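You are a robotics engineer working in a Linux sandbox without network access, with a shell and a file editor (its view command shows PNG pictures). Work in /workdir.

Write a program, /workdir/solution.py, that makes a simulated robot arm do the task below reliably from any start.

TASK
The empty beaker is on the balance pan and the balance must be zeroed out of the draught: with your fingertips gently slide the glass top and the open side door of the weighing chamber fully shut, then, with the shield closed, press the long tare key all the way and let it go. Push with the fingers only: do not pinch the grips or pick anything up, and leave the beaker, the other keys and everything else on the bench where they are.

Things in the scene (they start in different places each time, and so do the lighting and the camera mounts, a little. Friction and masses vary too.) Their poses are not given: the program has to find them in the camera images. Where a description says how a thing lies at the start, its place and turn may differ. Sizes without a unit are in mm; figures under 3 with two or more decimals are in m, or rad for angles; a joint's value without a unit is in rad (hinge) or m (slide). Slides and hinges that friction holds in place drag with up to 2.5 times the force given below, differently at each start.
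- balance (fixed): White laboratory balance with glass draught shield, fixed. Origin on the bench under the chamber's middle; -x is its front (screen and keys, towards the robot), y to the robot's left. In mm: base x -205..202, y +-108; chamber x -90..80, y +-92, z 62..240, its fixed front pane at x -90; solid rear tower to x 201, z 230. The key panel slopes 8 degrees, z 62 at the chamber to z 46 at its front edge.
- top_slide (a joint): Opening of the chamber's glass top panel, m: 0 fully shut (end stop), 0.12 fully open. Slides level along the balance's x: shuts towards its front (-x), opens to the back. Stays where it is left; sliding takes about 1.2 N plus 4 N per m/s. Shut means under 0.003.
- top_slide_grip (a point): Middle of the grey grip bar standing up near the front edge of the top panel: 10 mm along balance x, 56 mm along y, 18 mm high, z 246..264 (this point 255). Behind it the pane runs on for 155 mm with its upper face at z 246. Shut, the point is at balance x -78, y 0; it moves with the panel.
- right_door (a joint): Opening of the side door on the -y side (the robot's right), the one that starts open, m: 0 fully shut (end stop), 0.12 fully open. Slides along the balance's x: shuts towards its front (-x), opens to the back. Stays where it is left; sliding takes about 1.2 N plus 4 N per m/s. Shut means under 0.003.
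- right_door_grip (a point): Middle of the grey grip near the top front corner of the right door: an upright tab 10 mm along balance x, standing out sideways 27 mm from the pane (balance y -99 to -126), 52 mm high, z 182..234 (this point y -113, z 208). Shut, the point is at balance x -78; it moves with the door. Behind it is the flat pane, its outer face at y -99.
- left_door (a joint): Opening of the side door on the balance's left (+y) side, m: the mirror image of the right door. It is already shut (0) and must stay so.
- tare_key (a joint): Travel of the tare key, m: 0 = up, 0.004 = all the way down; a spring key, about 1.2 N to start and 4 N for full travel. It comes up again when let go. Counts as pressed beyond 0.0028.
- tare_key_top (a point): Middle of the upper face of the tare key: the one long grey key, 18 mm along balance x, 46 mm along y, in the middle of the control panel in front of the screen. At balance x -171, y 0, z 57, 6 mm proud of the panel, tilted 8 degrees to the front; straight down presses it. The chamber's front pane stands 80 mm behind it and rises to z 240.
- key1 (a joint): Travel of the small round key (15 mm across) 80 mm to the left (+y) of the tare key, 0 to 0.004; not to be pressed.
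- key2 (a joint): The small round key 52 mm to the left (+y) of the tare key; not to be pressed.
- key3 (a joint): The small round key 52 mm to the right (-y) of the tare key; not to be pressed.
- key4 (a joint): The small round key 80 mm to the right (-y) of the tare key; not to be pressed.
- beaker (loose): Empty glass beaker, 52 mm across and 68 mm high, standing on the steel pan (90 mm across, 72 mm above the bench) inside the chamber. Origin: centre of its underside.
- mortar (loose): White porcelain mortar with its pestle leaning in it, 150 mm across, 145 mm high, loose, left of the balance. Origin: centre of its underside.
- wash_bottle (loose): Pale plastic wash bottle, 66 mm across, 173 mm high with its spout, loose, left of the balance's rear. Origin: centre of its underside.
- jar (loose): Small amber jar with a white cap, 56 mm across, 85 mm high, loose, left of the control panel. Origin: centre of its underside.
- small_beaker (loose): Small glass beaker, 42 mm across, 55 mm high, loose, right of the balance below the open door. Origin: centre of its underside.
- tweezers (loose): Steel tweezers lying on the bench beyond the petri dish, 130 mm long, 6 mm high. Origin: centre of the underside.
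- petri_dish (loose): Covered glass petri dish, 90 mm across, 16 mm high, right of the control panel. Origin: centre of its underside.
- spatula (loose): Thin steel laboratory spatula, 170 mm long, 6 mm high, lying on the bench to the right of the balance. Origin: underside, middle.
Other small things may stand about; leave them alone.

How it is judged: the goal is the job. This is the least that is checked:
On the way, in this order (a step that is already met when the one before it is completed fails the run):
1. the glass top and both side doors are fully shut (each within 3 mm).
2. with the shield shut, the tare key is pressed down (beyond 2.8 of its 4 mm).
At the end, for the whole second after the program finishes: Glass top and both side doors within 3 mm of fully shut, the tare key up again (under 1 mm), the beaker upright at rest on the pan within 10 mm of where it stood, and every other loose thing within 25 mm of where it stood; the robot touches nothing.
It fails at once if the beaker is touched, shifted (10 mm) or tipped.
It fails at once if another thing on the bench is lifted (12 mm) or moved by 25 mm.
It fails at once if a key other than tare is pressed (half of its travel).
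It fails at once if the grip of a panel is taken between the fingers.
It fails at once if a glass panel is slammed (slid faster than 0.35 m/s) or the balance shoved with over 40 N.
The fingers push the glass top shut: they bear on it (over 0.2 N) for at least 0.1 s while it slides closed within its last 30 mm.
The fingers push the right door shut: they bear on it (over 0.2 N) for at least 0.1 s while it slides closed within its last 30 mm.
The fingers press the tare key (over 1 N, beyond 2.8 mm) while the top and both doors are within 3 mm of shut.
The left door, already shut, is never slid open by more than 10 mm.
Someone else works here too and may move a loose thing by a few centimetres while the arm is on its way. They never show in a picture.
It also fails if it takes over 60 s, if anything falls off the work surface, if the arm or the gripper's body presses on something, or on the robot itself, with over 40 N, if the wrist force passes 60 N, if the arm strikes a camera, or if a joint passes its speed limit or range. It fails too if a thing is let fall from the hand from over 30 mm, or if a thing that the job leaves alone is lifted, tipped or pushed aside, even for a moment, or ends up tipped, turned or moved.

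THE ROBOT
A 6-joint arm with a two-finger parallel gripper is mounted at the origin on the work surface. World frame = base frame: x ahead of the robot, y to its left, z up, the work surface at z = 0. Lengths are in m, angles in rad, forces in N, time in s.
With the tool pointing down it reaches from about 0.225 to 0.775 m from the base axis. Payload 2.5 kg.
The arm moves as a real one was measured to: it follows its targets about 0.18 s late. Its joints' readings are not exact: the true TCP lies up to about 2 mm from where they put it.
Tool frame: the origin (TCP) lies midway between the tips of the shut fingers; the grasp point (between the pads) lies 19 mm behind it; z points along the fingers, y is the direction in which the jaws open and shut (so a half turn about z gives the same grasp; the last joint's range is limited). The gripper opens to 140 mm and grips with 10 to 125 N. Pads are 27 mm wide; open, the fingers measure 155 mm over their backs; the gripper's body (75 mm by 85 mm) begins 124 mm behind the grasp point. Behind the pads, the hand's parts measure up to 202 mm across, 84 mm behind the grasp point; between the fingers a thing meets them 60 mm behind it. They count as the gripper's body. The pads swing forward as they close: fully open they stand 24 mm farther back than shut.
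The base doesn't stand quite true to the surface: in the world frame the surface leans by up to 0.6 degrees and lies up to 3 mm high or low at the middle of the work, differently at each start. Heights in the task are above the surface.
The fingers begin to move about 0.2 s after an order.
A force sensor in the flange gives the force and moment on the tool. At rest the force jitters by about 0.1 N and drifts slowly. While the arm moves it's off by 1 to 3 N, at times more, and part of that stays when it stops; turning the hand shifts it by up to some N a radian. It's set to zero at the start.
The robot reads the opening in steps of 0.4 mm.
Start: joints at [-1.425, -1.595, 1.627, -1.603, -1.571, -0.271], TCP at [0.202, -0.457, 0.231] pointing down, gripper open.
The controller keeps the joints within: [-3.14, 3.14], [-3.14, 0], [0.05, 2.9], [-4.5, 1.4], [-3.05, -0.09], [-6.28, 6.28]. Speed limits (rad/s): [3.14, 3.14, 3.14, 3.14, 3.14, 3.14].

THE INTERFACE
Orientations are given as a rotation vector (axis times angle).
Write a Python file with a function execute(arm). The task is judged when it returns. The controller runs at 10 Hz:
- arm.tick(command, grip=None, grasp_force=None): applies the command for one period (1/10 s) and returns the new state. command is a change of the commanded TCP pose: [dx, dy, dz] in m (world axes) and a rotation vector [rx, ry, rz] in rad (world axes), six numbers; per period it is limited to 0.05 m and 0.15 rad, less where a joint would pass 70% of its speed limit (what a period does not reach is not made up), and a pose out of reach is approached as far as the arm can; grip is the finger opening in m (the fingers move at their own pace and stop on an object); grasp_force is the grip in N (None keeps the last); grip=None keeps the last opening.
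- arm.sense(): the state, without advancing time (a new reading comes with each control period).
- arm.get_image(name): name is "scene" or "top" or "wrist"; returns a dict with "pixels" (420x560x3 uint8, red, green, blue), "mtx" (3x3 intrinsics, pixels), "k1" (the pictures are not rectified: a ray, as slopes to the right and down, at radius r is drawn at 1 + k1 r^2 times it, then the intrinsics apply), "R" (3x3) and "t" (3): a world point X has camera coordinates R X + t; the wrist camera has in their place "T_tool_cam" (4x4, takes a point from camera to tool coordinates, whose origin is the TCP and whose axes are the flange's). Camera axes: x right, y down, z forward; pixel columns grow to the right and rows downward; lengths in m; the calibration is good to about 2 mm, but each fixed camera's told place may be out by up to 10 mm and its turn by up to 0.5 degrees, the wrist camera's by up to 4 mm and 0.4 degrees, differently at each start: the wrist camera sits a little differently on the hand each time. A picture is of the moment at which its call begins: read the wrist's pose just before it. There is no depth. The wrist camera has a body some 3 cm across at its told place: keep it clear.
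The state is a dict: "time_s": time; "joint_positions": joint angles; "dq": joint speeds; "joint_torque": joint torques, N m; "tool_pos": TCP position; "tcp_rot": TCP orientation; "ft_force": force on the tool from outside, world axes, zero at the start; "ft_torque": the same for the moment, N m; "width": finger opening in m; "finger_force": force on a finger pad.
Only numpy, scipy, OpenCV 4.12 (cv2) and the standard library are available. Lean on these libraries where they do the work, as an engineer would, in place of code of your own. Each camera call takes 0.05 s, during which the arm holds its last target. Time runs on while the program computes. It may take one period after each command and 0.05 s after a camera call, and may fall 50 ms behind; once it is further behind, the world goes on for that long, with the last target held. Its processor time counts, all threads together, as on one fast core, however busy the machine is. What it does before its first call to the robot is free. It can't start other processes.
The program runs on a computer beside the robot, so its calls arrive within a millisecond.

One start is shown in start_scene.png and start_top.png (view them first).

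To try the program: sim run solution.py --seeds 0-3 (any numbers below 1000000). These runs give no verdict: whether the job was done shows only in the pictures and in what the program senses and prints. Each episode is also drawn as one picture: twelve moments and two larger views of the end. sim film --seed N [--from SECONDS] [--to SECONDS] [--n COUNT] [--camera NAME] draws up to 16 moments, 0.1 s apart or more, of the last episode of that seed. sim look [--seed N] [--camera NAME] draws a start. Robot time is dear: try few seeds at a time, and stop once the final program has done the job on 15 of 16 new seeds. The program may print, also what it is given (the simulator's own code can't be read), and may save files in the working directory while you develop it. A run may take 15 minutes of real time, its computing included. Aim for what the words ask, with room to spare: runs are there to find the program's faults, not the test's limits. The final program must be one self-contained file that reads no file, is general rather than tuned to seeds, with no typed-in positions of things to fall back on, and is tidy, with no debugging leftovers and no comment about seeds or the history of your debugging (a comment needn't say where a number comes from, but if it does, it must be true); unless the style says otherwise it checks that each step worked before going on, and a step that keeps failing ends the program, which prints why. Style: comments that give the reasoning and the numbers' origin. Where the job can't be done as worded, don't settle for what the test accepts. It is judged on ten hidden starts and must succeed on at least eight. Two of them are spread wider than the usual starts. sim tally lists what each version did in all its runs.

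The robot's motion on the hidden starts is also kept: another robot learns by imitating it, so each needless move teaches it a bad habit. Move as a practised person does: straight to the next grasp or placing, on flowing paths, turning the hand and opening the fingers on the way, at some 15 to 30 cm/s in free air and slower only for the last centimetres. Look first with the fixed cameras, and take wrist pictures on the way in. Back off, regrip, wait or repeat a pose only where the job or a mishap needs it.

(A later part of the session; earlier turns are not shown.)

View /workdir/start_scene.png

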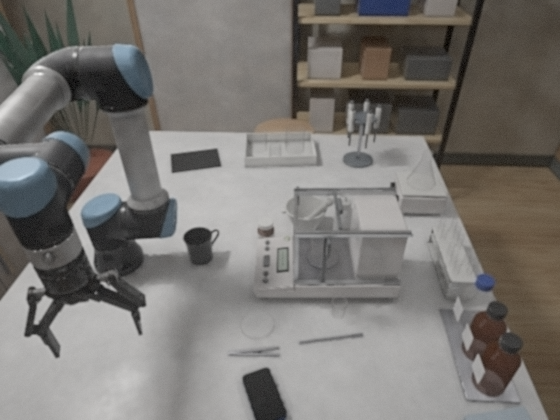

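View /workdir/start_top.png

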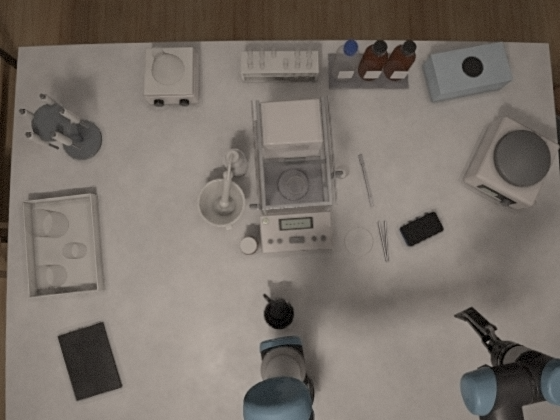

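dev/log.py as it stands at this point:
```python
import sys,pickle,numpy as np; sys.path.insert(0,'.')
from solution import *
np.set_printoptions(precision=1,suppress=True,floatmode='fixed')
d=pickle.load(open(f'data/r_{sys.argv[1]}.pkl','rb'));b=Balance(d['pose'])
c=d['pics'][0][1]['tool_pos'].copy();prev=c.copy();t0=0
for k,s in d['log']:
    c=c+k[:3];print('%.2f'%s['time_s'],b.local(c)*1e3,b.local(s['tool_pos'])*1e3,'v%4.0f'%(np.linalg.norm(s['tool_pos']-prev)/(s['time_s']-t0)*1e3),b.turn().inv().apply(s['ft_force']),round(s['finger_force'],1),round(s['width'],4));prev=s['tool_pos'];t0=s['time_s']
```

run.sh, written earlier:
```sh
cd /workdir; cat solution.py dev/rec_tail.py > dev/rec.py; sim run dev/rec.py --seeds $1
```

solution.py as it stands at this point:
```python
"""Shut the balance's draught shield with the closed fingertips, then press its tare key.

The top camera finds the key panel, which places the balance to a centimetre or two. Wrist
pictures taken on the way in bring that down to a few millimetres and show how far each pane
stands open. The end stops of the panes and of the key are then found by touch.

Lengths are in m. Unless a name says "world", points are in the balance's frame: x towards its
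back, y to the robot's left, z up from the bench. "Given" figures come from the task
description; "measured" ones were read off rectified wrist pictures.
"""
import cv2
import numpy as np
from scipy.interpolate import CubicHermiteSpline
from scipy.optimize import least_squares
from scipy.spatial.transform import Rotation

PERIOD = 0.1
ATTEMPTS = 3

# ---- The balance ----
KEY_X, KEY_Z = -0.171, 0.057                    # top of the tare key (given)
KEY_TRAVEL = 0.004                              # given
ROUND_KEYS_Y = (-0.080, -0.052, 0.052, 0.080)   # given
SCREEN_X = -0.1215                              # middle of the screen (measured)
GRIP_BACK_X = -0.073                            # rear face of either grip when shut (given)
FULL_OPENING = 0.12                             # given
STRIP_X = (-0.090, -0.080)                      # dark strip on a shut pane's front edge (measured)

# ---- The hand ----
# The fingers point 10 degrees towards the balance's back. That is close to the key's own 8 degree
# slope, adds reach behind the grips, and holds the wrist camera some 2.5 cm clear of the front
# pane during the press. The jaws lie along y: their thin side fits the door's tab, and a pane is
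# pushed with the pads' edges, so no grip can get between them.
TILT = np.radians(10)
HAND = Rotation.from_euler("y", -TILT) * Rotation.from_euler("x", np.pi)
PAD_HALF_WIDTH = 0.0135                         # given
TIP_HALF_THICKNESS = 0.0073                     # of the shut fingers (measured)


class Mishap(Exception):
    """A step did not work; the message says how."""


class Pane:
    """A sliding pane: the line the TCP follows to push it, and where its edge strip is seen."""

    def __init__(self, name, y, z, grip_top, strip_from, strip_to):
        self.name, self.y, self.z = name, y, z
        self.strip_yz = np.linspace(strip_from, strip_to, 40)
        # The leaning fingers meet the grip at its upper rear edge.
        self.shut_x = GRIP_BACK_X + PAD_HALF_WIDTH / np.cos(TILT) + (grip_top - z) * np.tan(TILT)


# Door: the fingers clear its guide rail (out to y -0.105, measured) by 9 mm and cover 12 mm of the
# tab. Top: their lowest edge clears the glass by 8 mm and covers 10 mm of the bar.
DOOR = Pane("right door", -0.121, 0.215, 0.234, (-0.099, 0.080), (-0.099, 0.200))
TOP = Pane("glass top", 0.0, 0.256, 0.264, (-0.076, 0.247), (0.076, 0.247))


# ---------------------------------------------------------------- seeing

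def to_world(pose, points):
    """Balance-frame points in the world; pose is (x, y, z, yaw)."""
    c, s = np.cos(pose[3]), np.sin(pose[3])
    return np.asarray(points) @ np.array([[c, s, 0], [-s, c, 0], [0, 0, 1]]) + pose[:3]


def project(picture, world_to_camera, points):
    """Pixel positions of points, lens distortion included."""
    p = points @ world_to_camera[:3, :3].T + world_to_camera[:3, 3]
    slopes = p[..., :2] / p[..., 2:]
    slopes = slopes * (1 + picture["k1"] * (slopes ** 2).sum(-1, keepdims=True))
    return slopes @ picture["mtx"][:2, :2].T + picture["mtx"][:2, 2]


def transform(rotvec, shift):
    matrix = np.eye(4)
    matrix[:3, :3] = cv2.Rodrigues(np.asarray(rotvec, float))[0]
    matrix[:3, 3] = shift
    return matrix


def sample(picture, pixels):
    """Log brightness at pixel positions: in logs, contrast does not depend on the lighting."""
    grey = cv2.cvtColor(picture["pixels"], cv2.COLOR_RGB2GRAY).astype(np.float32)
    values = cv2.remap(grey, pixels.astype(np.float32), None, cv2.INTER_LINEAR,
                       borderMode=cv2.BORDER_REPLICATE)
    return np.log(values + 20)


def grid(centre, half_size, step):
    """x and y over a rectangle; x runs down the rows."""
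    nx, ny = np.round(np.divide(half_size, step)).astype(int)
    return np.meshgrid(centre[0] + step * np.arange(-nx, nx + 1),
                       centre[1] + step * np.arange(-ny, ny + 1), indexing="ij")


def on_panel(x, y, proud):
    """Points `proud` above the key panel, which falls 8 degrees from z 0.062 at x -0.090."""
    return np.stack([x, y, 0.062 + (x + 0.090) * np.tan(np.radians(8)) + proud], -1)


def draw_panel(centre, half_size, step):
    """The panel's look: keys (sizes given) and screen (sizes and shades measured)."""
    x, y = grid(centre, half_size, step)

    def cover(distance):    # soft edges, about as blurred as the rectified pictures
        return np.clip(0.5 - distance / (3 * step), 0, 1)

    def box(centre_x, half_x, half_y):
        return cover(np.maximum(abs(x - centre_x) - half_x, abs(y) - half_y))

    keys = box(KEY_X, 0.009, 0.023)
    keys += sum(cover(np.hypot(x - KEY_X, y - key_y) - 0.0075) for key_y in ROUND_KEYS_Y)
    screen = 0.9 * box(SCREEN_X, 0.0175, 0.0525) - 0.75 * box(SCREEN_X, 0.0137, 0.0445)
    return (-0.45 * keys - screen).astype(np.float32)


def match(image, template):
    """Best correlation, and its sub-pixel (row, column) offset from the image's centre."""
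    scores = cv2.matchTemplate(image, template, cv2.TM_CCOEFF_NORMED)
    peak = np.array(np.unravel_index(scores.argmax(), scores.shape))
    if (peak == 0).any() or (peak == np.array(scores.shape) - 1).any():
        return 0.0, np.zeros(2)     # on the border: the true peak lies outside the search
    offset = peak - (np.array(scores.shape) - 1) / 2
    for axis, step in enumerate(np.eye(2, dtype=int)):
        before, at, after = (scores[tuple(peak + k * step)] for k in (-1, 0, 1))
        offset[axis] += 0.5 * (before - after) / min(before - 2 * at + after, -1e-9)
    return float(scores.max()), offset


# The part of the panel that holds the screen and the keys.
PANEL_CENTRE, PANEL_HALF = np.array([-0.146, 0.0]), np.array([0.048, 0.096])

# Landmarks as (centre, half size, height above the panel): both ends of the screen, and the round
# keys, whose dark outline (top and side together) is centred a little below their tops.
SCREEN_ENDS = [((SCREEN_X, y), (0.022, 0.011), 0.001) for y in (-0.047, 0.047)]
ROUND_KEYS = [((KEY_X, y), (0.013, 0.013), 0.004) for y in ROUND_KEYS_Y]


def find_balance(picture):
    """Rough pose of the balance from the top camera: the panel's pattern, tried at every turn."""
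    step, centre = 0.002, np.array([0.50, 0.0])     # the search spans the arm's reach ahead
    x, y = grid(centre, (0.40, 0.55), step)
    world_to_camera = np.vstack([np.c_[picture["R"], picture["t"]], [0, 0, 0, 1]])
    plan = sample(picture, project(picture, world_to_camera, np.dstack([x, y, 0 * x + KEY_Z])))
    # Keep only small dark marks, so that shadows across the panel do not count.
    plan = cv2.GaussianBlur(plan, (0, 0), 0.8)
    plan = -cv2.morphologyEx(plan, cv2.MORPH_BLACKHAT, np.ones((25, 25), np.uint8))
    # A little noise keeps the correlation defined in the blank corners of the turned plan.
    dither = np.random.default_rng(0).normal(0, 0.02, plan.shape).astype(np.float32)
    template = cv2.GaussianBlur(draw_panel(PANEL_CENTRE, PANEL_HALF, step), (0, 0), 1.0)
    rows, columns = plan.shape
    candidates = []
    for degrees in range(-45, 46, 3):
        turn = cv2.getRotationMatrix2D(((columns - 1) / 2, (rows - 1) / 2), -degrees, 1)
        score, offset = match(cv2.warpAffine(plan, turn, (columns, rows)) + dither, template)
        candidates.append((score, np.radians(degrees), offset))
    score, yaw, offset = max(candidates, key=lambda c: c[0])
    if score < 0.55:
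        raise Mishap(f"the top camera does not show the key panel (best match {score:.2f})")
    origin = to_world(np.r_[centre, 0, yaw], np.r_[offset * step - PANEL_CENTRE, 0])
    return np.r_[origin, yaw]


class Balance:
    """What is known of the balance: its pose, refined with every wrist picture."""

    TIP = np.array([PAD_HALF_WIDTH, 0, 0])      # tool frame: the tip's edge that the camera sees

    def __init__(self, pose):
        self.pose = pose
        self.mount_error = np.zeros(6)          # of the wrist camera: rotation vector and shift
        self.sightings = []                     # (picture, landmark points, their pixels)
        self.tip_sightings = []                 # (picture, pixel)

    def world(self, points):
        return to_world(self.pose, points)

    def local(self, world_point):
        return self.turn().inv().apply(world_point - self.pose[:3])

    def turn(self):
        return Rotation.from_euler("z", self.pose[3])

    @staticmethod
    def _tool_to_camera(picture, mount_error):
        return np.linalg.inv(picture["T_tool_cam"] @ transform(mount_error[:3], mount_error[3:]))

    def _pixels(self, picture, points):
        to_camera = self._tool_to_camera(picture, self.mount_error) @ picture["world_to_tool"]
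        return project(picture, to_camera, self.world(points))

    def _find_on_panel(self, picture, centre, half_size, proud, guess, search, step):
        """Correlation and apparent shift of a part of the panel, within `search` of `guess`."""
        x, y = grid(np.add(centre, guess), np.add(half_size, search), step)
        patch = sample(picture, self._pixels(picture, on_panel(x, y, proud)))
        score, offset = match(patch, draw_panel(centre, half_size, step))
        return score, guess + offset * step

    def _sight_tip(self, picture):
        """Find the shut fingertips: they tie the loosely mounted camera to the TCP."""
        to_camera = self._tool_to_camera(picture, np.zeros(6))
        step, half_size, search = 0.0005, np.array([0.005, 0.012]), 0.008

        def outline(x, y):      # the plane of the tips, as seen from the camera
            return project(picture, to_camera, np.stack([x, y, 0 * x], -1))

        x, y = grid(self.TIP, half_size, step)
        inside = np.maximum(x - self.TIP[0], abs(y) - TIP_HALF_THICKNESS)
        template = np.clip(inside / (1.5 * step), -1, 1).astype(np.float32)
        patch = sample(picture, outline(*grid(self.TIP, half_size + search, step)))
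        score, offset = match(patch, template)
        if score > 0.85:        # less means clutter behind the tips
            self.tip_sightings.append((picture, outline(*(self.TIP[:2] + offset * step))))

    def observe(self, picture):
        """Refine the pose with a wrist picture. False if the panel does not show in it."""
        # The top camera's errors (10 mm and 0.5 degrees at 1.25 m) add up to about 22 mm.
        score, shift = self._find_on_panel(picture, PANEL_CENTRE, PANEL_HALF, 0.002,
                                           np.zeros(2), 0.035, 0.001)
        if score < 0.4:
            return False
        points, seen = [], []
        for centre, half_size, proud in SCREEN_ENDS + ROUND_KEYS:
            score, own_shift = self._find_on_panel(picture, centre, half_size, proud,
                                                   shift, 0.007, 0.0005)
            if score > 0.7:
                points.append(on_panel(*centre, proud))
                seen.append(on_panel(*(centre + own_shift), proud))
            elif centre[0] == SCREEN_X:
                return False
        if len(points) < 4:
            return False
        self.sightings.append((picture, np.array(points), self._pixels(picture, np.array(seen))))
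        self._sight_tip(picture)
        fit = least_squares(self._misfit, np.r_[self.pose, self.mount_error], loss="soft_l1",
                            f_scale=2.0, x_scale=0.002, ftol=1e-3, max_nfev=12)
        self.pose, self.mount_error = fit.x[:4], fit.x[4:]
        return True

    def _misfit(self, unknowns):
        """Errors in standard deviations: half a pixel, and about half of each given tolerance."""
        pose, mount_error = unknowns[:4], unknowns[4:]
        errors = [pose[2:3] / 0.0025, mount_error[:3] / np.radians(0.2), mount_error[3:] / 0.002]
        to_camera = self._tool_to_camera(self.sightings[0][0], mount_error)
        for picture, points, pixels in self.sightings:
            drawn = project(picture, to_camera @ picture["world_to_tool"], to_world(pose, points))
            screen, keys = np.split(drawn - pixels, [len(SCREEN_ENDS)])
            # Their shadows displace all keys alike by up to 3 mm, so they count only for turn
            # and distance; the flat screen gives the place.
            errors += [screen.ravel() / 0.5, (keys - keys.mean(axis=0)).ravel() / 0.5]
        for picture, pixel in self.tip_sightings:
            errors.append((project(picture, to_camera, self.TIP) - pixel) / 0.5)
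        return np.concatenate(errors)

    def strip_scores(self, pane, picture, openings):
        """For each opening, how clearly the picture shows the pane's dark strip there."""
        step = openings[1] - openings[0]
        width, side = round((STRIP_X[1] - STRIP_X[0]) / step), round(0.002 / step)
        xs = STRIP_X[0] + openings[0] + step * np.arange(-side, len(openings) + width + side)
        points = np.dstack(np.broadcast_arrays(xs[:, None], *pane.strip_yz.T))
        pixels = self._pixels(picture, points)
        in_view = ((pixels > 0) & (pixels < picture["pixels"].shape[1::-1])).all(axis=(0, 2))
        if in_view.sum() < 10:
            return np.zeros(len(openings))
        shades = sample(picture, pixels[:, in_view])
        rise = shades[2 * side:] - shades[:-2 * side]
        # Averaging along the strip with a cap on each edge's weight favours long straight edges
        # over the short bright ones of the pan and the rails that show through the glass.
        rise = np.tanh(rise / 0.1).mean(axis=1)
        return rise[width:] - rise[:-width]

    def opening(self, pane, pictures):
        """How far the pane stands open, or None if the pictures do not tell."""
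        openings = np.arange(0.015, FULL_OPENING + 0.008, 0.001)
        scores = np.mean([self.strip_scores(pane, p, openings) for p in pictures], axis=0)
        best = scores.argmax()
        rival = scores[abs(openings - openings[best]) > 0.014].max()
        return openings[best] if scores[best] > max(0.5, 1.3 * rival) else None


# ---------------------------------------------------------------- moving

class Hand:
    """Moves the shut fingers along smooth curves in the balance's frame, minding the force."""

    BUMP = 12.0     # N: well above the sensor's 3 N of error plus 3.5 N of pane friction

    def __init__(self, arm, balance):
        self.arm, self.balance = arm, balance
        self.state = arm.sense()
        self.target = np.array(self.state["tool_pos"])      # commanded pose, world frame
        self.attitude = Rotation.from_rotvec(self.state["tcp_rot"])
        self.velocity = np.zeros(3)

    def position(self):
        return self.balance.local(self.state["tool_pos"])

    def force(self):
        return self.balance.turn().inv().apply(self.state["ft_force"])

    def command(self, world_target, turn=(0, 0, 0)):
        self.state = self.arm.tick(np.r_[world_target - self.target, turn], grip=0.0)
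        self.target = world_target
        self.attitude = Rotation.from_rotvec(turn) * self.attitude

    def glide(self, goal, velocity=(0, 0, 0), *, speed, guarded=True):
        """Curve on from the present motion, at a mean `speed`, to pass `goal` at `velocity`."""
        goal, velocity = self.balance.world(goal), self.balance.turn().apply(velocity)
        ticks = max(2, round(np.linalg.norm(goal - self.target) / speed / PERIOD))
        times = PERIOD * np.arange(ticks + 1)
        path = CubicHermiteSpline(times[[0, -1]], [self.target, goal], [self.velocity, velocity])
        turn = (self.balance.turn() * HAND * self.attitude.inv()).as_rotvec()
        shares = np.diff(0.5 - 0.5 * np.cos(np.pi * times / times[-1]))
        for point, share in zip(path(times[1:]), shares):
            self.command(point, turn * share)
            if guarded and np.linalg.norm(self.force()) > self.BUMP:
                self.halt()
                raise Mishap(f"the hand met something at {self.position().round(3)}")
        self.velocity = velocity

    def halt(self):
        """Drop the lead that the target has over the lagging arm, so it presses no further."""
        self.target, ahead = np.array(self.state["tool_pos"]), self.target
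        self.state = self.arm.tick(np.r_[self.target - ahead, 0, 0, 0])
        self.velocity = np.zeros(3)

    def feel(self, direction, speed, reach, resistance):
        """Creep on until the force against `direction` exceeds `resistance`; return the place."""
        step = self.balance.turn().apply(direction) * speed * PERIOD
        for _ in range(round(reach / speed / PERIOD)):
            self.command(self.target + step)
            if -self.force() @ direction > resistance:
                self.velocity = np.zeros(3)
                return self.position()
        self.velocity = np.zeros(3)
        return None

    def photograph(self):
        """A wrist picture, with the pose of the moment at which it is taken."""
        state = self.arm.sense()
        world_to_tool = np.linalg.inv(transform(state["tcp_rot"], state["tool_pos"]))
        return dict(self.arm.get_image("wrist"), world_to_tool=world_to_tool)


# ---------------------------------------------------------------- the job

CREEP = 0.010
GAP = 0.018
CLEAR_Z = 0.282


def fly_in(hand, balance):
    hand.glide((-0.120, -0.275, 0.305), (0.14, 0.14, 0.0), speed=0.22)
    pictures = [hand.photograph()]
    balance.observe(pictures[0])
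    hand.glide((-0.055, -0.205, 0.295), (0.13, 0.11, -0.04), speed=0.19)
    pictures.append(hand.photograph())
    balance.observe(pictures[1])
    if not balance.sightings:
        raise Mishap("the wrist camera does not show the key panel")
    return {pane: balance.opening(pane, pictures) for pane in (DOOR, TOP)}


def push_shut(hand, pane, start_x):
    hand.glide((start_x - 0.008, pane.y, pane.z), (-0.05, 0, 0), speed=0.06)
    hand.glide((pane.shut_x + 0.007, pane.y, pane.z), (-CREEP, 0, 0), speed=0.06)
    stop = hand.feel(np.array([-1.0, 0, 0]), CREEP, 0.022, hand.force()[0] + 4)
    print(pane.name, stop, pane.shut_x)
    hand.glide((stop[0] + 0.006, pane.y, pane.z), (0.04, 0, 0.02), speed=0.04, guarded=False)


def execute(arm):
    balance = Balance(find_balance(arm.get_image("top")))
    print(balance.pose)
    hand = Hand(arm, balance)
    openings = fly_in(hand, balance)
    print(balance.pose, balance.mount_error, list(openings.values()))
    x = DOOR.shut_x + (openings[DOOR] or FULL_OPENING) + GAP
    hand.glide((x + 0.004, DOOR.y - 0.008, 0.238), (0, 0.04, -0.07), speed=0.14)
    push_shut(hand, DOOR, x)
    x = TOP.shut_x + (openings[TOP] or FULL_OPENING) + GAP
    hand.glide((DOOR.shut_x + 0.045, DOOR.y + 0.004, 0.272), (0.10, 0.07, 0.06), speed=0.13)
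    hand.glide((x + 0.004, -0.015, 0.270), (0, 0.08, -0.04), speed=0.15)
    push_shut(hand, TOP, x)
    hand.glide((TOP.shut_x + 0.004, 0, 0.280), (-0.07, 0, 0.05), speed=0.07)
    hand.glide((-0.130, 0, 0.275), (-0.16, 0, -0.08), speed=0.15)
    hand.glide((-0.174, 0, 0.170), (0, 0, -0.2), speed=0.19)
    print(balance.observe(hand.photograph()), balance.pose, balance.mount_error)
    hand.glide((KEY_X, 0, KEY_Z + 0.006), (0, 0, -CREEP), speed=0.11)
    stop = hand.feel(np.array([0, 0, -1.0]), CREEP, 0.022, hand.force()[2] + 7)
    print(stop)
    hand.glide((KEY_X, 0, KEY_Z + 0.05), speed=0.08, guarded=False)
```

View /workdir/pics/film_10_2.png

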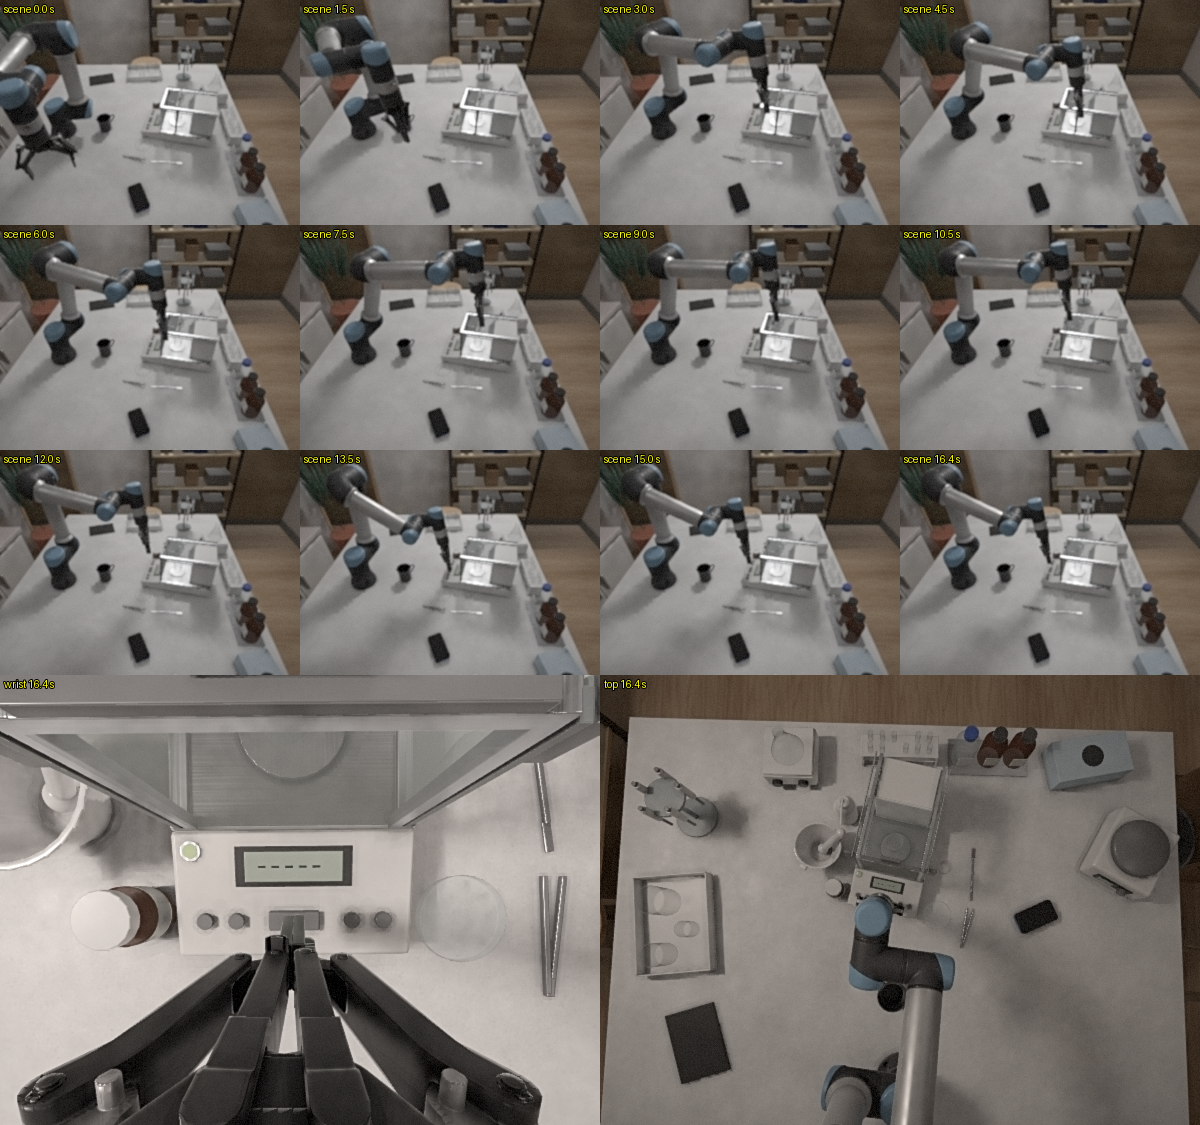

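```bash
cd /workdir; python3 - <<'E'
s=open('solution.py').read()
i=s.index('# ---------------------------------------------------------------- moving')
s=s[:i]+'''# ---------------------------------------------------------------- moving

BUMP = 12.0     # N: well above the flange sensor's 3 N of error plus 3.5 N of pane friction
# Against a stop the force grows by about 10 N per mm (from force readings), and the arm runs on
# for some 0.2 s before it heeds a reversal. At this speed, in m/s, that peaks near 13 N.
CREEP = 0.007
FORWARD, DOWN = np.array([-1.0, 0, 0]), np.array([0, 0, -1.0])


class Hand:
    """Moves the shut fingers along smooth curves in the balance's frame, minding the force."""

    def __init__(self, arm, balance):
        self.arm, self.balance = arm, balance
        self.state = arm.sense()
        self._take_up_pose()

    def _take_up_pose(self):
        """At rest, the commanded pose and velocity (world frame) are those that the arm reads."""
        self.target = np.array(self.state["tool_pos"])
        self.attitude = Rotation.from_rotvec(self.state["tcp_rot"])
        self.velocity = np.zeros(3)

    def _command(self, world_target, turn=(0, 0, 0)):
        self.state = self.arm.tick(np.r_[world_target - self.target, turn], grip=0.0)
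        self.target = world_target
        self.attitude = Rotation.from_rotvec(turn) * self.attitude

    def position(self):
        return self.balance.local(self.state["tool_pos"])

    def force(self):
        return self.balance.turn().inv().apply(self.state["ft_force"])

    def glide(self, goal, velocity=(0, 0, 0), *, speed):
        """Curve on from the present motion, at a mean `speed`, to pass `goal` at `velocity`."""
        goal, velocity = self.balance.world(goal), self.balance.turn().apply(velocity)
        turn = (self.balance.turn() * HAND * self.attitude.inv()).as_rotvec()
        # The eased turn peaks at pi/2 times its mean rate; the controller allows 0.15 rad a tick.
        ticks = max(2, round(np.linalg.norm(goal - self.target) / speed / PERIOD),
                    int(np.ceil(np.linalg.norm(turn) * np.pi / 2 / 0.14)))
        times = PERIOD * np.arange(ticks + 1)
        path = CubicHermiteSpline(times[[0, -1]], [self.target, goal], [self.velocity, velocity])
        shares = np.diff(0.5 - 0.5 * np.cos(np.pi * times / times[-1]))
        for point, share in zip(path(times[1:]), shares):
            self._command(point, turn * share)
            force = self.force()
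            if np.linalg.norm(force) > BUMP:
                self._ease_off(force / np.linalg.norm(force))
                raise Mishap(f"the hand met something at {self.position().round(3)}")
        self.velocity = velocity

    def _ease_off(self, direction):
        """Reverse off a contact by 5 mm; the lagging arm is clear after the second tick."""
        here, direction = np.array(self.state["tool_pos"]), self.balance.turn().apply(direction)
        for distance in (0.002, 0.005):
            self._command(here + distance * direction)
        self.velocity = 0.003 / PERIOD * direction

    def press(self, direction, reach, rise):
        """Creep to a hard stop, where the force has risen by `rise`, and ease off again.

        Returns where the pads first bore on something and where they were stopped.
        """
        step = self.balance.turn().apply(direction) * CREEP * PERIOD
        resistance, touch = [], None
        for _ in range(round(reach / CREEP / PERIOD)):
            resistance.append(-self.force() @ direction)
            self._command(self.target + step)
            pad = self.state["finger_force"]
            if touch is None and pad > 0.2:
                touch = self.position()
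            # The flange sensor wanders, so a pad must confirm it. Each pad takes half the load:
            # at most 1.5 N from a sliding pane, and 2 N from the key's spring at full travel.
            firm = -self.force() @ direction > np.median(resistance[:3]) + rise and pad > 2.0
            if firm or np.linalg.norm(self.force()) > BUMP:
                stop = self.position()
                self._ease_off(-direction)
                return (stop if touch is None else touch), stop
        self.velocity = np.zeros(3)
        raise Mishap(f"no end stop felt up to {self.position().round(3)}")

    def withdraw(self):
        """After a mishap: settle, then rise straight up until clear of the whole balance."""
        for _ in range(5):
            self._command(self.target)
        self._take_up_pose()
        self.glide((*self.position()[:2], 0.305), speed=0.12)

    def photograph(self):
        """A wrist picture, with the pose of the moment at which it is taken."""
        state = self.arm.sense()
        world_to_tool = np.linalg.inv(transform(state["tcp_rot"], state["tool_pos"]))
        return dict(self.arm.get_image("wrist"), world_to_tool=world_to_tool)


# ---------------------------------------------------------------- the job

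RUN_UP = 0.020      # the fingers come down this far behind a grip: room for 3 times the usual error


class Job:
    """The steps in order. What is done is remembered, so a new attempt resumes at the mishap."""

    def __init__(self, arm):
        self.balance = Balance(find_balance(arm.get_image("top")))
        self.hand = Hand(arm, self.balance)
        self.open_panes = [DOOR, TOP]       # the door first: the arm comes from its side
        self.stop_error = None              # felt less seen x of the door's end stop

    def carry_on(self, trust_openings):
        if self.open_panes:
            pictures = self.fly_in()
        while self.open_panes:
            pane = self.open_panes[0]
            opening = self.balance.opening(pane, pictures) if trust_openings else None
            # When in doubt, start behind the farthest place where the grip can be.
            self.shut(pane, FULL_OPENING if opening is None else opening)
            self.open_panes.pop(0)
        self.tare()

    def fly_in(self):
        """Fly towards the door 4 cm above the balance's top, taking two pictures in passing.

        From there the wrist camera sees the key panel and both panes past the gripper's links.
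        """
        pictures, located = [], False
        for goal, velocity, speed in (((-0.120, -0.275, 0.305), (0.15, 0.15, 0.0), 0.22),
                                      ((-0.055, -0.205, 0.295), (0.14, 0.12, -0.04), 0.20)):
            self.hand.glide(goal, velocity, speed=speed)
            pictures.append(self.hand.photograph())
            located |= self.balance.observe(pictures[-1])
        if not located:
            raise Mishap("the wrist camera does not show the key panel")
        return pictures

    def shut(self, pane, opening):
        """Swing in behind the pane's grip, push it to its end stop, and leave upwards."""
        hand = self.hand
        # Both panes stop at the same x, so the door's stop tells the top's to a millimetre or
        # two. Before that it is known from pictures only, and the creep starts earlier.
        stop_x, doubt = pane.shut_x, 0.009
        if self.stop_error is not None:
            stop_x, doubt = pane.shut_x + self.stop_error, 0.004
        start_x = stop_x + opening + RUN_UP
        if pane is DOOR:    # from outside and above, round the tab's end
            hand.glide((start_x + 0.004, pane.y - 0.008, 0.238), (0, 0.04, -0.07), speed=0.15)
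        else:               # from the door's side, arching over the rails and the bar's end
            hand.glide((start_x + 0.004, -0.015, 0.270), (0, 0.08, -0.04), speed=0.16)
        hand.glide((start_x - 0.008, pane.y, pane.z), (-0.05, 0, 0), speed=0.06)
        # At most about 0.09 m/s, a quarter of what counts as slamming.
        hand.glide((stop_x + doubt, pane.y, pane.z), CREEP * FORWARD, speed=0.06)
        _, stop = hand.press(FORWARD, 2 * doubt + 0.006, rise=2.5)
        if np.linalg.norm(stop - (stop_x, pane.y, pane.z)) > doubt + 0.002:
            raise Mishap(f"the {pane.name} stopped at {stop.round(3)}, not where it is shut")
        print(f"{pane.name} shut: end stop {1000 * (stop[0] - stop_x):+.1f} mm from where expected")
        self.stop_error = stop[0] - pane.shut_x

    def tare(self):
        """Hop over the top's bar, come down in front of the chamber, and press the key."""
        hand = self.hand
        hand.glide((-0.130, 0, 0.275), (-0.16, 0, -0.08), speed=0.15)
        hand.glide((-0.174, 0, 0.170), (0, 0, -0.2), speed=0.19)
        # A closer look; if it fails, the pose that served for the panes is good enough.
        self.balance.observe(hand.photograph())
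        # Creeping from 6 mm above the key leaves 10 mm for error before its hard stop.
        hand.glide((KEY_X, 0, KEY_Z + 0.006), CREEP * DOWN, speed=0.11)
        touch, stop = hand.press(DOWN, 0.020, rise=5.0)
        travel = touch[2] - stop[2]
        # The first touch is noticed up to one creep step (0.7 mm) late.
        if travel < KEY_TRAVEL - 0.0012 or abs(stop[2] - (KEY_Z - KEY_TRAVEL)) > 0.008:
            raise Mishap(f"the tare key gave {1000 * travel:.1f} mm, down to z {stop[2]:.3f}")
        hand.glide((KEY_X, 0, KEY_Z + 0.050), speed=0.09)
        if hand.state["finger_force"] > 0.2:
            raise Mishap("the fingers still bear on something after leaving the key")
        print(f"tare key pressed to its stop ({1000 * travel:.1f} mm felt) and released")


def execute(arm):
    try:
        job = Job(arm)
        for attempt in range(1, ATTEMPTS + 1):
            try:
                # A misread opening may have caused the mishap, so only the first attempt uses it.
                return job.carry_on(trust_openings=attempt == 1)
            except Mishap as mishap:
                print(f"attempt {attempt} failed: {mishap}")
                job.hand.withdraw()
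        print(f"giving up after {ATTEMPTS} attempts")
    except Mishap as mishap:
        print(f"giving up: {mishap}")
'''
s=s.replace('''        self.stop_error = stop[0] - pane.shut_x

''','''        self.stop_error = stop[0] - pane.shut_x
        if pane is DOOR:    # back and up, staying outside the rail until 2 cm above it
            hand.glide((stop[0] + 0.042, pane.y + 0.004, 0.272), (0.10, 0.07, 0.06), speed=0.14)
        else:               # up, until 1.5 cm above the bar
            hand.glide((stop[0] + 0.002, 0, 0.281), (-0.07, 0, 0.05), speed=0.07)

''').replace('''            self.open_panes.pop(0)
''','').replace('''        self.stop_error = stop[0] - pane.shut_x
''','''        self.open_panes.remove(pane)
        self.stop_error = stop[0] - pane.shut_x
''')
open('solution.py','w').write(s)
E
rm data/r_*; sh dev/run.sh 0-5
```

```text
seed 0: ran (17.08 s, 0.18 s of it while the program computed)
  peaks (forces smoothed over 0.04 s; joint_speed as a share of its limit): {'wrist_N': 15.95, 'joint_speed': 0.19}
  printed:
    right door shut: end stop +3.1 mm from where expected
    glass top shut: end stop +3.0 mm from where expected
    tare key pressed to its stop (3.8 mm felt) and released
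    tag 192985
seed 1: ran (18.37 s, 0.17 s of it while the program computed)
  peaks (forces smoothed over 0.04 s; joint_speed as a share of its limit): {'wrist_N': 18.14, 'joint_speed': 0.2}
  printed:
    right door shut: end stop +5.1 mm from where expected
    glass top shut: end stop +1.2 mm from where expected
    tare key pressed to its stop (4.3 mm felt) and released
    tag 444835
seed 2: ran (17.53 s, 0.13 s of it while the program computed)
  peaks (forces smoothed over 0.04 s; joint_speed as a share of its limit): {'wrist_N': 14.77, 'joint_speed': 0.2}
  printed:
    right door shut: end stop +5.4 mm from where expected
    glass top shut: end stop +2.1 mm from where expected
    tare key pressed to its stop (3.8 mm felt) and released
    tag 49290
seed 3: ran (17.67 s, 0.17 s of it while the program computed)
  peaks (forces smoothed over 0.04 s; joint_speed as a share of its limit): {'wrist_N': 15.51, 'joint_speed': 0.2}
  printed:
    right door shut: end stop +2.8 mm from where expected
    glass top shut: end stop +1.4 mm from where expected
    tare key pressed to its stop (3.7 mm felt) and released
    tag 256280
seed 4: ran (16.75 s, 0.15 s of it while the program computed)
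  peaks (forces smoothed over 0.04 s; joint_speed as a share of its limit): {'wrist_N': 13.37, 'joint_speed': 0.21}
  printed:
    right door shut: end stop +5.9 mm from where expected
    glass top shut: end stop +1.9 mm from where expected
    tare key pressed to its stop (3.8 mm felt) and released
    tag 319921
seed 5: ran (17.73 s, 0.13 s of it while the program computed)
  peaks (forces smoothed over 0.04 s; joint_speed as a share of its limit): {'wrist_N': 13.92, 'joint_speed': 0.22}
  printed:
    right door shut: end stop +0.2 mm from where expected
    glass top shut: end stop +1.6 mm from where expected
    tare key pressed to its stop (3.8 mm felt) and released
    tag 250291
seed 0 drawn, picture: /workdir/pics/film_16_0.png
seed 1 drawn, picture: /workdir/pics/film_16_1.png
seed 2 drawn, picture: /workdir/pics/film_16_2.png
seed 3 drawn, picture: /workdir/pics/film_16_3.png
seed 4 drawn, picture: /workdir/pics/film_16_4.png
seed 5 drawn, picture: /workdir/pics/film_16_5.png
6 run
```

```bash
cd /workdir; python3 dev/log.py 49290 | sed -n '50,68p;92,112p'; cat > dev/an.py <<'E'
import sys,pickle,glob,os; sys.path.insert(0,'.')
from solution import *
import solution as S
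np.set_printoptions(precision=1,suppress=True,floatmode='fixed',linewidth=200)
m=S.match; sc=[]
def m2(*a):
    r=m(*a); sc.append(round(r[0],2)); return r
S.match=m2
rows=[]
for f in sorted(glob.glob('data/r_*'),key=os.path.getmtime)[-int(sys.argv[1]):]:
    d=pickle.load(open(f,'rb')); sc.clear()
    b=Balance(find_balance(d['pics'][0][2])); p0=b.pose.copy(); top=max(sc)
    P=[dict(c,world_to_tool=np.linalg.inv(transform(s['tcp_rot'],s['tool_pos']))) for n,s,c in d['pics'] if n=='wrist']
    o=[];ms=[]
    for p in P[:2]: sc.clear(); o.append(b.observe(p)); ms.append((sc[0],min(sc[1:7],default=0),sc[-1]))
    p2=b.pose.copy(); me=b.mount_error.copy()
    ops=np.arange(0.015,.128,.001); out=[]
    L=np.array([b.local(s['tool_pos']) for _,s in d['log']]);F=np.array([s['finger_force'] for _,s in d['log']])
    for pane in (DOOR,TOP):
        s=np.mean([b.strip_scores(pane,p,ops) for p in P[:2]],0);k=s.argmax()
        i=np.where((abs(L[:,1]-pane.y)<.004)&(abs(L[:,2]-pane.z)<.006)&(F>.1)&(L[:,0]>-.1))[0]
        out.append('%s op %3.0f felt %3.0f sc %.2f/%.2f stop %+.1f|'%(pane.name[:1],ops[k]*1e3,(L[i[0],0]-L[i,0].min())*1e3,s[k],s[abs(ops-ops[k])>.014].max(),(L[i,0].min()-pane.shut_x)*1e3) if len(i) else 'none')
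    kz=L[:,2].min()-.053
    tips=[(px-project(p,np.linalg.inv(p['T_tool_cam']),b.TIP)) for p,px in b.tip_sightings]
    sc.clear();o.append(b.observe(P[2]));ms.append((sc[0],min(sc[1:7],default=0),sc[-1]))
    print(f[7:-4].ljust(7),np.r_[p2[:3]*1e3,np.degrees(p2[3])],'top%.2f'%top,np.r_[(p2-p0)[:2]*1e3,np.degrees(p2-p0)[3]],*out,'keyz %+.1f'%(kz*1e3),'d3',np.r_[(b.pose-p2)[:3]*1e3,np.degrees(b.pose-p2)[3]])
    print('       ',[int(x) for x in o],ms,'tip',*tips, 'mount',np.degrees(me[:3]),me[3:]*1e3)
E
python3 dev/an.py 6
```

```text
5.28 [ -42.5 -119.2  216.8] [ -32.4 -118.7  217.0] v  63 [2.6 3.6 0.1] 1.4 -0.0
5.38 [ -46.5 -119.2  216.8] [ -38.0 -118.7  217.1] v  56 [ 2.2  3.8 -0.5] 1.4 -0.0
5.48 [ -49.2 -119.3  216.8] [ -42.6 -118.8  217.1] v  47 [2.3 4.0 0.0] 1.4 -0.0
5.58 [ -50.7 -119.3  216.8] [ -46.2 -118.8  217.1] v  36 [1.7 4.0 0.7] 1.4 -0.0
5.68 [ -51.4 -119.3  216.8] [ -48.6 -118.8  217.1] v  24 [2.9 3.3 0.8] 1.4 -0.0
5.78 [ -52.1 -119.3  216.8] [ -50.1 -118.9  217.1] v  15 [2.7 3.9 1.8] 1.4 -0.0
5.88 [ -52.8 -119.3  216.8] [ -51.1 -118.9  217.1] v  10 [3.0 3.4 1.4] 1.4 -0.0
5.98 [ -53.5 -119.3  216.8] [ -51.9 -118.9  217.1] v   8 [2.5 3.9 1.5] 1.5 -0.0
6.08 [ -54.2 -119.3  216.8] [ -52.6 -118.9  217.1] v   7 [2.5 4.0 1.1] 1.5 -0.0
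6.18 [ -54.9 -119.3  216.8] [ -53.3 -118.9  217.1] v   7 [2.6 4.4 1.2] 1.5 -0.0
6.28 [ -55.6 -119.3  216.8] [ -54.0 -118.8  217.1] v   7 [5.1 4.2 0.4] 2.4 -0.0
6.38 [ -56.3 -119.3  216.8] [ -54.2 -118.8  217.2] v   3 [11.7  4.2 -2.8] 5.3 -0.0
6.48 [ -52.2 -118.8  217.2] [ -54.3 -118.8  217.2] v   1 [13.5  4.0 -4.2] 6.2 -0.0
6.58 [ -49.2 -118.8  217.2] [ -53.6 -118.8  217.1] v   7 [-0.2  0.5 -0.2] 0.0 -0.0
6.68 [ -45.1 -119.5  222.1] [ -51.3 -118.9  217.4] v  24 [-0.5  1.0 -0.8] 0.0 0.0
6.78 [ -38.8 -120.8  234.3] [ -47.8 -119.2  220.2] v  45 [-0.0  0.8 -1.1] 0.0 0.0
6.88 [ -31.0 -121.3  249.6] [ -42.7 -120.0  227.8] v  92 [ 0.1  1.2 -0.2] 0.0 0.0
6.98 [ -22.0 -119.8  264.1] [ -35.9 -120.7  239.8] v 138 [-0.1  0.4  0.4] 0.0 0.0
7.08 [ -12.3 -114.8  273.8] [ -27.8 -120.2  253.3] v 158 [-0.9  0.6  0.4] 0.0 0.0
9.48 [ -4.7   2.3 257.8] [  9.3   2.6 258.0] v  79 [ 2.1  2.2 -0.9] 1.2 -0.0
9.58 [-12.2   2.2 257.8] [  1.5   2.5 257.9] v  78 [ 3.0  2.8 -1.2] 1.2 -0.0
9.68 [-19.3   2.1 257.8] [ -6.1   2.5 257.9] v  76 [ 3.2  3.1 -1.1] 1.2 -0.0
9.78 [-26.0   2.0 257.8] [-13.5   2.5 258.0] v  73 [ 2.2  2.9 -0.6] 1.2 -0.0
9.88 [-32.2   2.0 257.8] [-20.5   2.4 258.0] v  70 [ 2.6  3.1 -1.3] 1.3 -0.0
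9.98 [-37.8   1.9 257.8] [-27.0   2.3 258.0] v  65 [ 2.6  2.9 -0.1] 1.3 -0.0
10.08 [-42.7   1.8 257.8] [-33.0   2.3 258.0] v  60 [ 2.6  3.3 -0.3] 1.3 -0.0
10.18 [-46.8   1.8 257.8] [-38.4   2.2 258.0] v  54 [ 2.1  2.5 -0.1] 1.3 -0.0
10.28 [-50.0   1.7 257.8] [-43.0   2.2 258.0] v  47 [ 2.4  3.4 -0.0] 1.2 -0.0
10.38 [-52.3   1.7 257.8] [-46.9   2.1 258.0] v  39 [2.0 3.6 0.5] 1.2 -0.0
10.48 [-53.6   1.7 257.8] [-49.9   2.1 258.1] v  30 [ 2.0  3.0 -0.3] 1.2 -0.0
10.58 [-54.3   1.7 257.8] [-51.9   2.1 258.1] v  20 [2.7 2.8 0.6] 1.3 -0.0
10.68 [-55.0   1.7 257.8] [-53.2   2.1 258.1] v  13 [2.5 3.8 0.7] 1.3 -0.0
10.78 [-55.7   1.7 257.8] [-54.1   2.1 258.1] v   9 [2.6 3.7 0.9] 1.3 -0.0
10.88 [-56.4   1.7 257.8] [-54.8   2.1 258.1] v   8 [2.2 3.0 0.7] 1.3 -0.0
10.98 [-57.1   1.7 257.8] [-55.5   2.1 258.1] v   6 [ 5.6  3.6 -0.3] 2.6 -0.0
11.08 [-53.5   2.1 258.1] [-55.6   2.1 258.2] v   1 [ 8.0  3.4 -1.7] 3.6 -0.0
11.18 [-50.5   2.1 258.1] [-54.8   2.0 258.1] v   8 [0.0 0.5 0.0] 0.0 0.0
11.28 [-47.9   2.1 261.1] [-52.5   2.0 258.3] v  23 [-0.8  1.3  0.8] 0.0 0.0
11.38 [-47.0   2.0 268.0] [-50.1   2.0 259.9] v  29 [-0.4  0.2 -0.5] 0.0 0.0
11.48 [-48.5   1.8 276.2] [-48.4   2.0 264.2] v  46 [ 0.1  0.6 -0.4] 0.0 0.0
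256280  [676.5  27.9  -1.5   3.1] top0.92 [-6.8  8.1  0.1] r op  96 felt  92 sc 1.94/0.72 stop +2.7| g op  66 felt  62 sc 0.90/0.26 stop +4.1| keyz -0.9 d3 [ 6.4 -3.1 -0.7 -0.7]
        [1, 0, 1] [(0.89, 0.82, 0.85), (0.6, 0.63, 0.63), (0.84, 0.84, 0.76)] tip mount [ 0.0 -0.0  0.1] [ 0.7 -0.3 -1.0]
49290   [699.3  28.6  -1.2 -10.9] top0.96 [-16.4   0.7   1.1] r op  86 felt  79 sc 1.84/0.78 stop +5.4| g op  81 felt  73 sc 0.81/0.63 stop +7.5| keyz +0.7 d3 [ 4.6 -3.2 -1.8 -0.7]
        [1, 0, 1] [(0.82, 0.81, 0.83), (0.56, 0.59, 0.59), (0.85, 0.87, 0.79)] tip mount [-0.0 -0.1 -0.0] [-0.0  0.0 -0.8]
192985  [641.2 -46.0   2.3 -12.5] top0.94 [-10.3   3.9   2.5] r op 106 felt 102 sc 1.90/0.42 stop +3.0| g op  80 felt  76 sc 0.69/0.35 stop +6.0| keyz +0.6 d3 [ 5.8 -4.3 -1.9 -1.3]
        [1, 0, 1] [(0.74, 0.75, 0.87), (0.26, 0, 0.26), (0.83, 0.86, 0.8)] tip [0.3 4.6] mount [0.1 0.1 0.0] [-0.7 -2.8  1.5]
444835  [653.3 214.1  -1.2  13.3] top0.94 [  2.8 -12.6   1.3] r op  83 felt  76 sc 1.81/0.55 stop +5.0| g op  15 felt  43 sc 0.40/0.39 stop +6.2| keyz +1.6 d3 [ 5.6 -0.4 -0.4 -0.4]
        [1, 0, 1] [(0.82, 0.8, 0.89), (0.32, 0, 0.32), (0.81, 0.88, 0.83)] tip [-5.0  3.6] mount [0.1 0.0 0.3] [ 3.5 -1.8 -0.6]
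319921  [684.3 110.5  -2.2 -11.1] top0.93 [1.2 2.4 0.9] r op  93 felt  86 sc 1.65/0.57 stop +5.8| g op  81 felt  71 sc 0.73/0.56 stop +7.7| keyz +5.3 d3 [ 5.2 -4.2  0.7 -1.0]
        [1, 1, 1] [(0.88, 0.85, 0.95), (0.58, 0.0, 0.99), (0.85, 0.91, 0.81)] tip [-1.2 -1.0] [-1.2 -1.1] mount [-0.1 -0.0  0.2] [ 1.1  0.5 -1.4]
250291  [622.8 171.1   0.3  -5.4] top0.93 [-1.3 -2.5  0.6] r op  68 felt  66 sc 1.89/0.77 stop +0.1| g op 100 felt  97 sc 0.53/0.38 stop +1.7| keyz +1.2 d3 [ 5.3 -0.2 -2.0 -0.7]
        [1, 0, 1] [(0.62, 0.71, 0.78), (0.23, 0, 0.23), (0.71, 0.89, 0.85)] tip mount [0.0 0.0 0.0] [ 0.0 -0.0  0.2]
```

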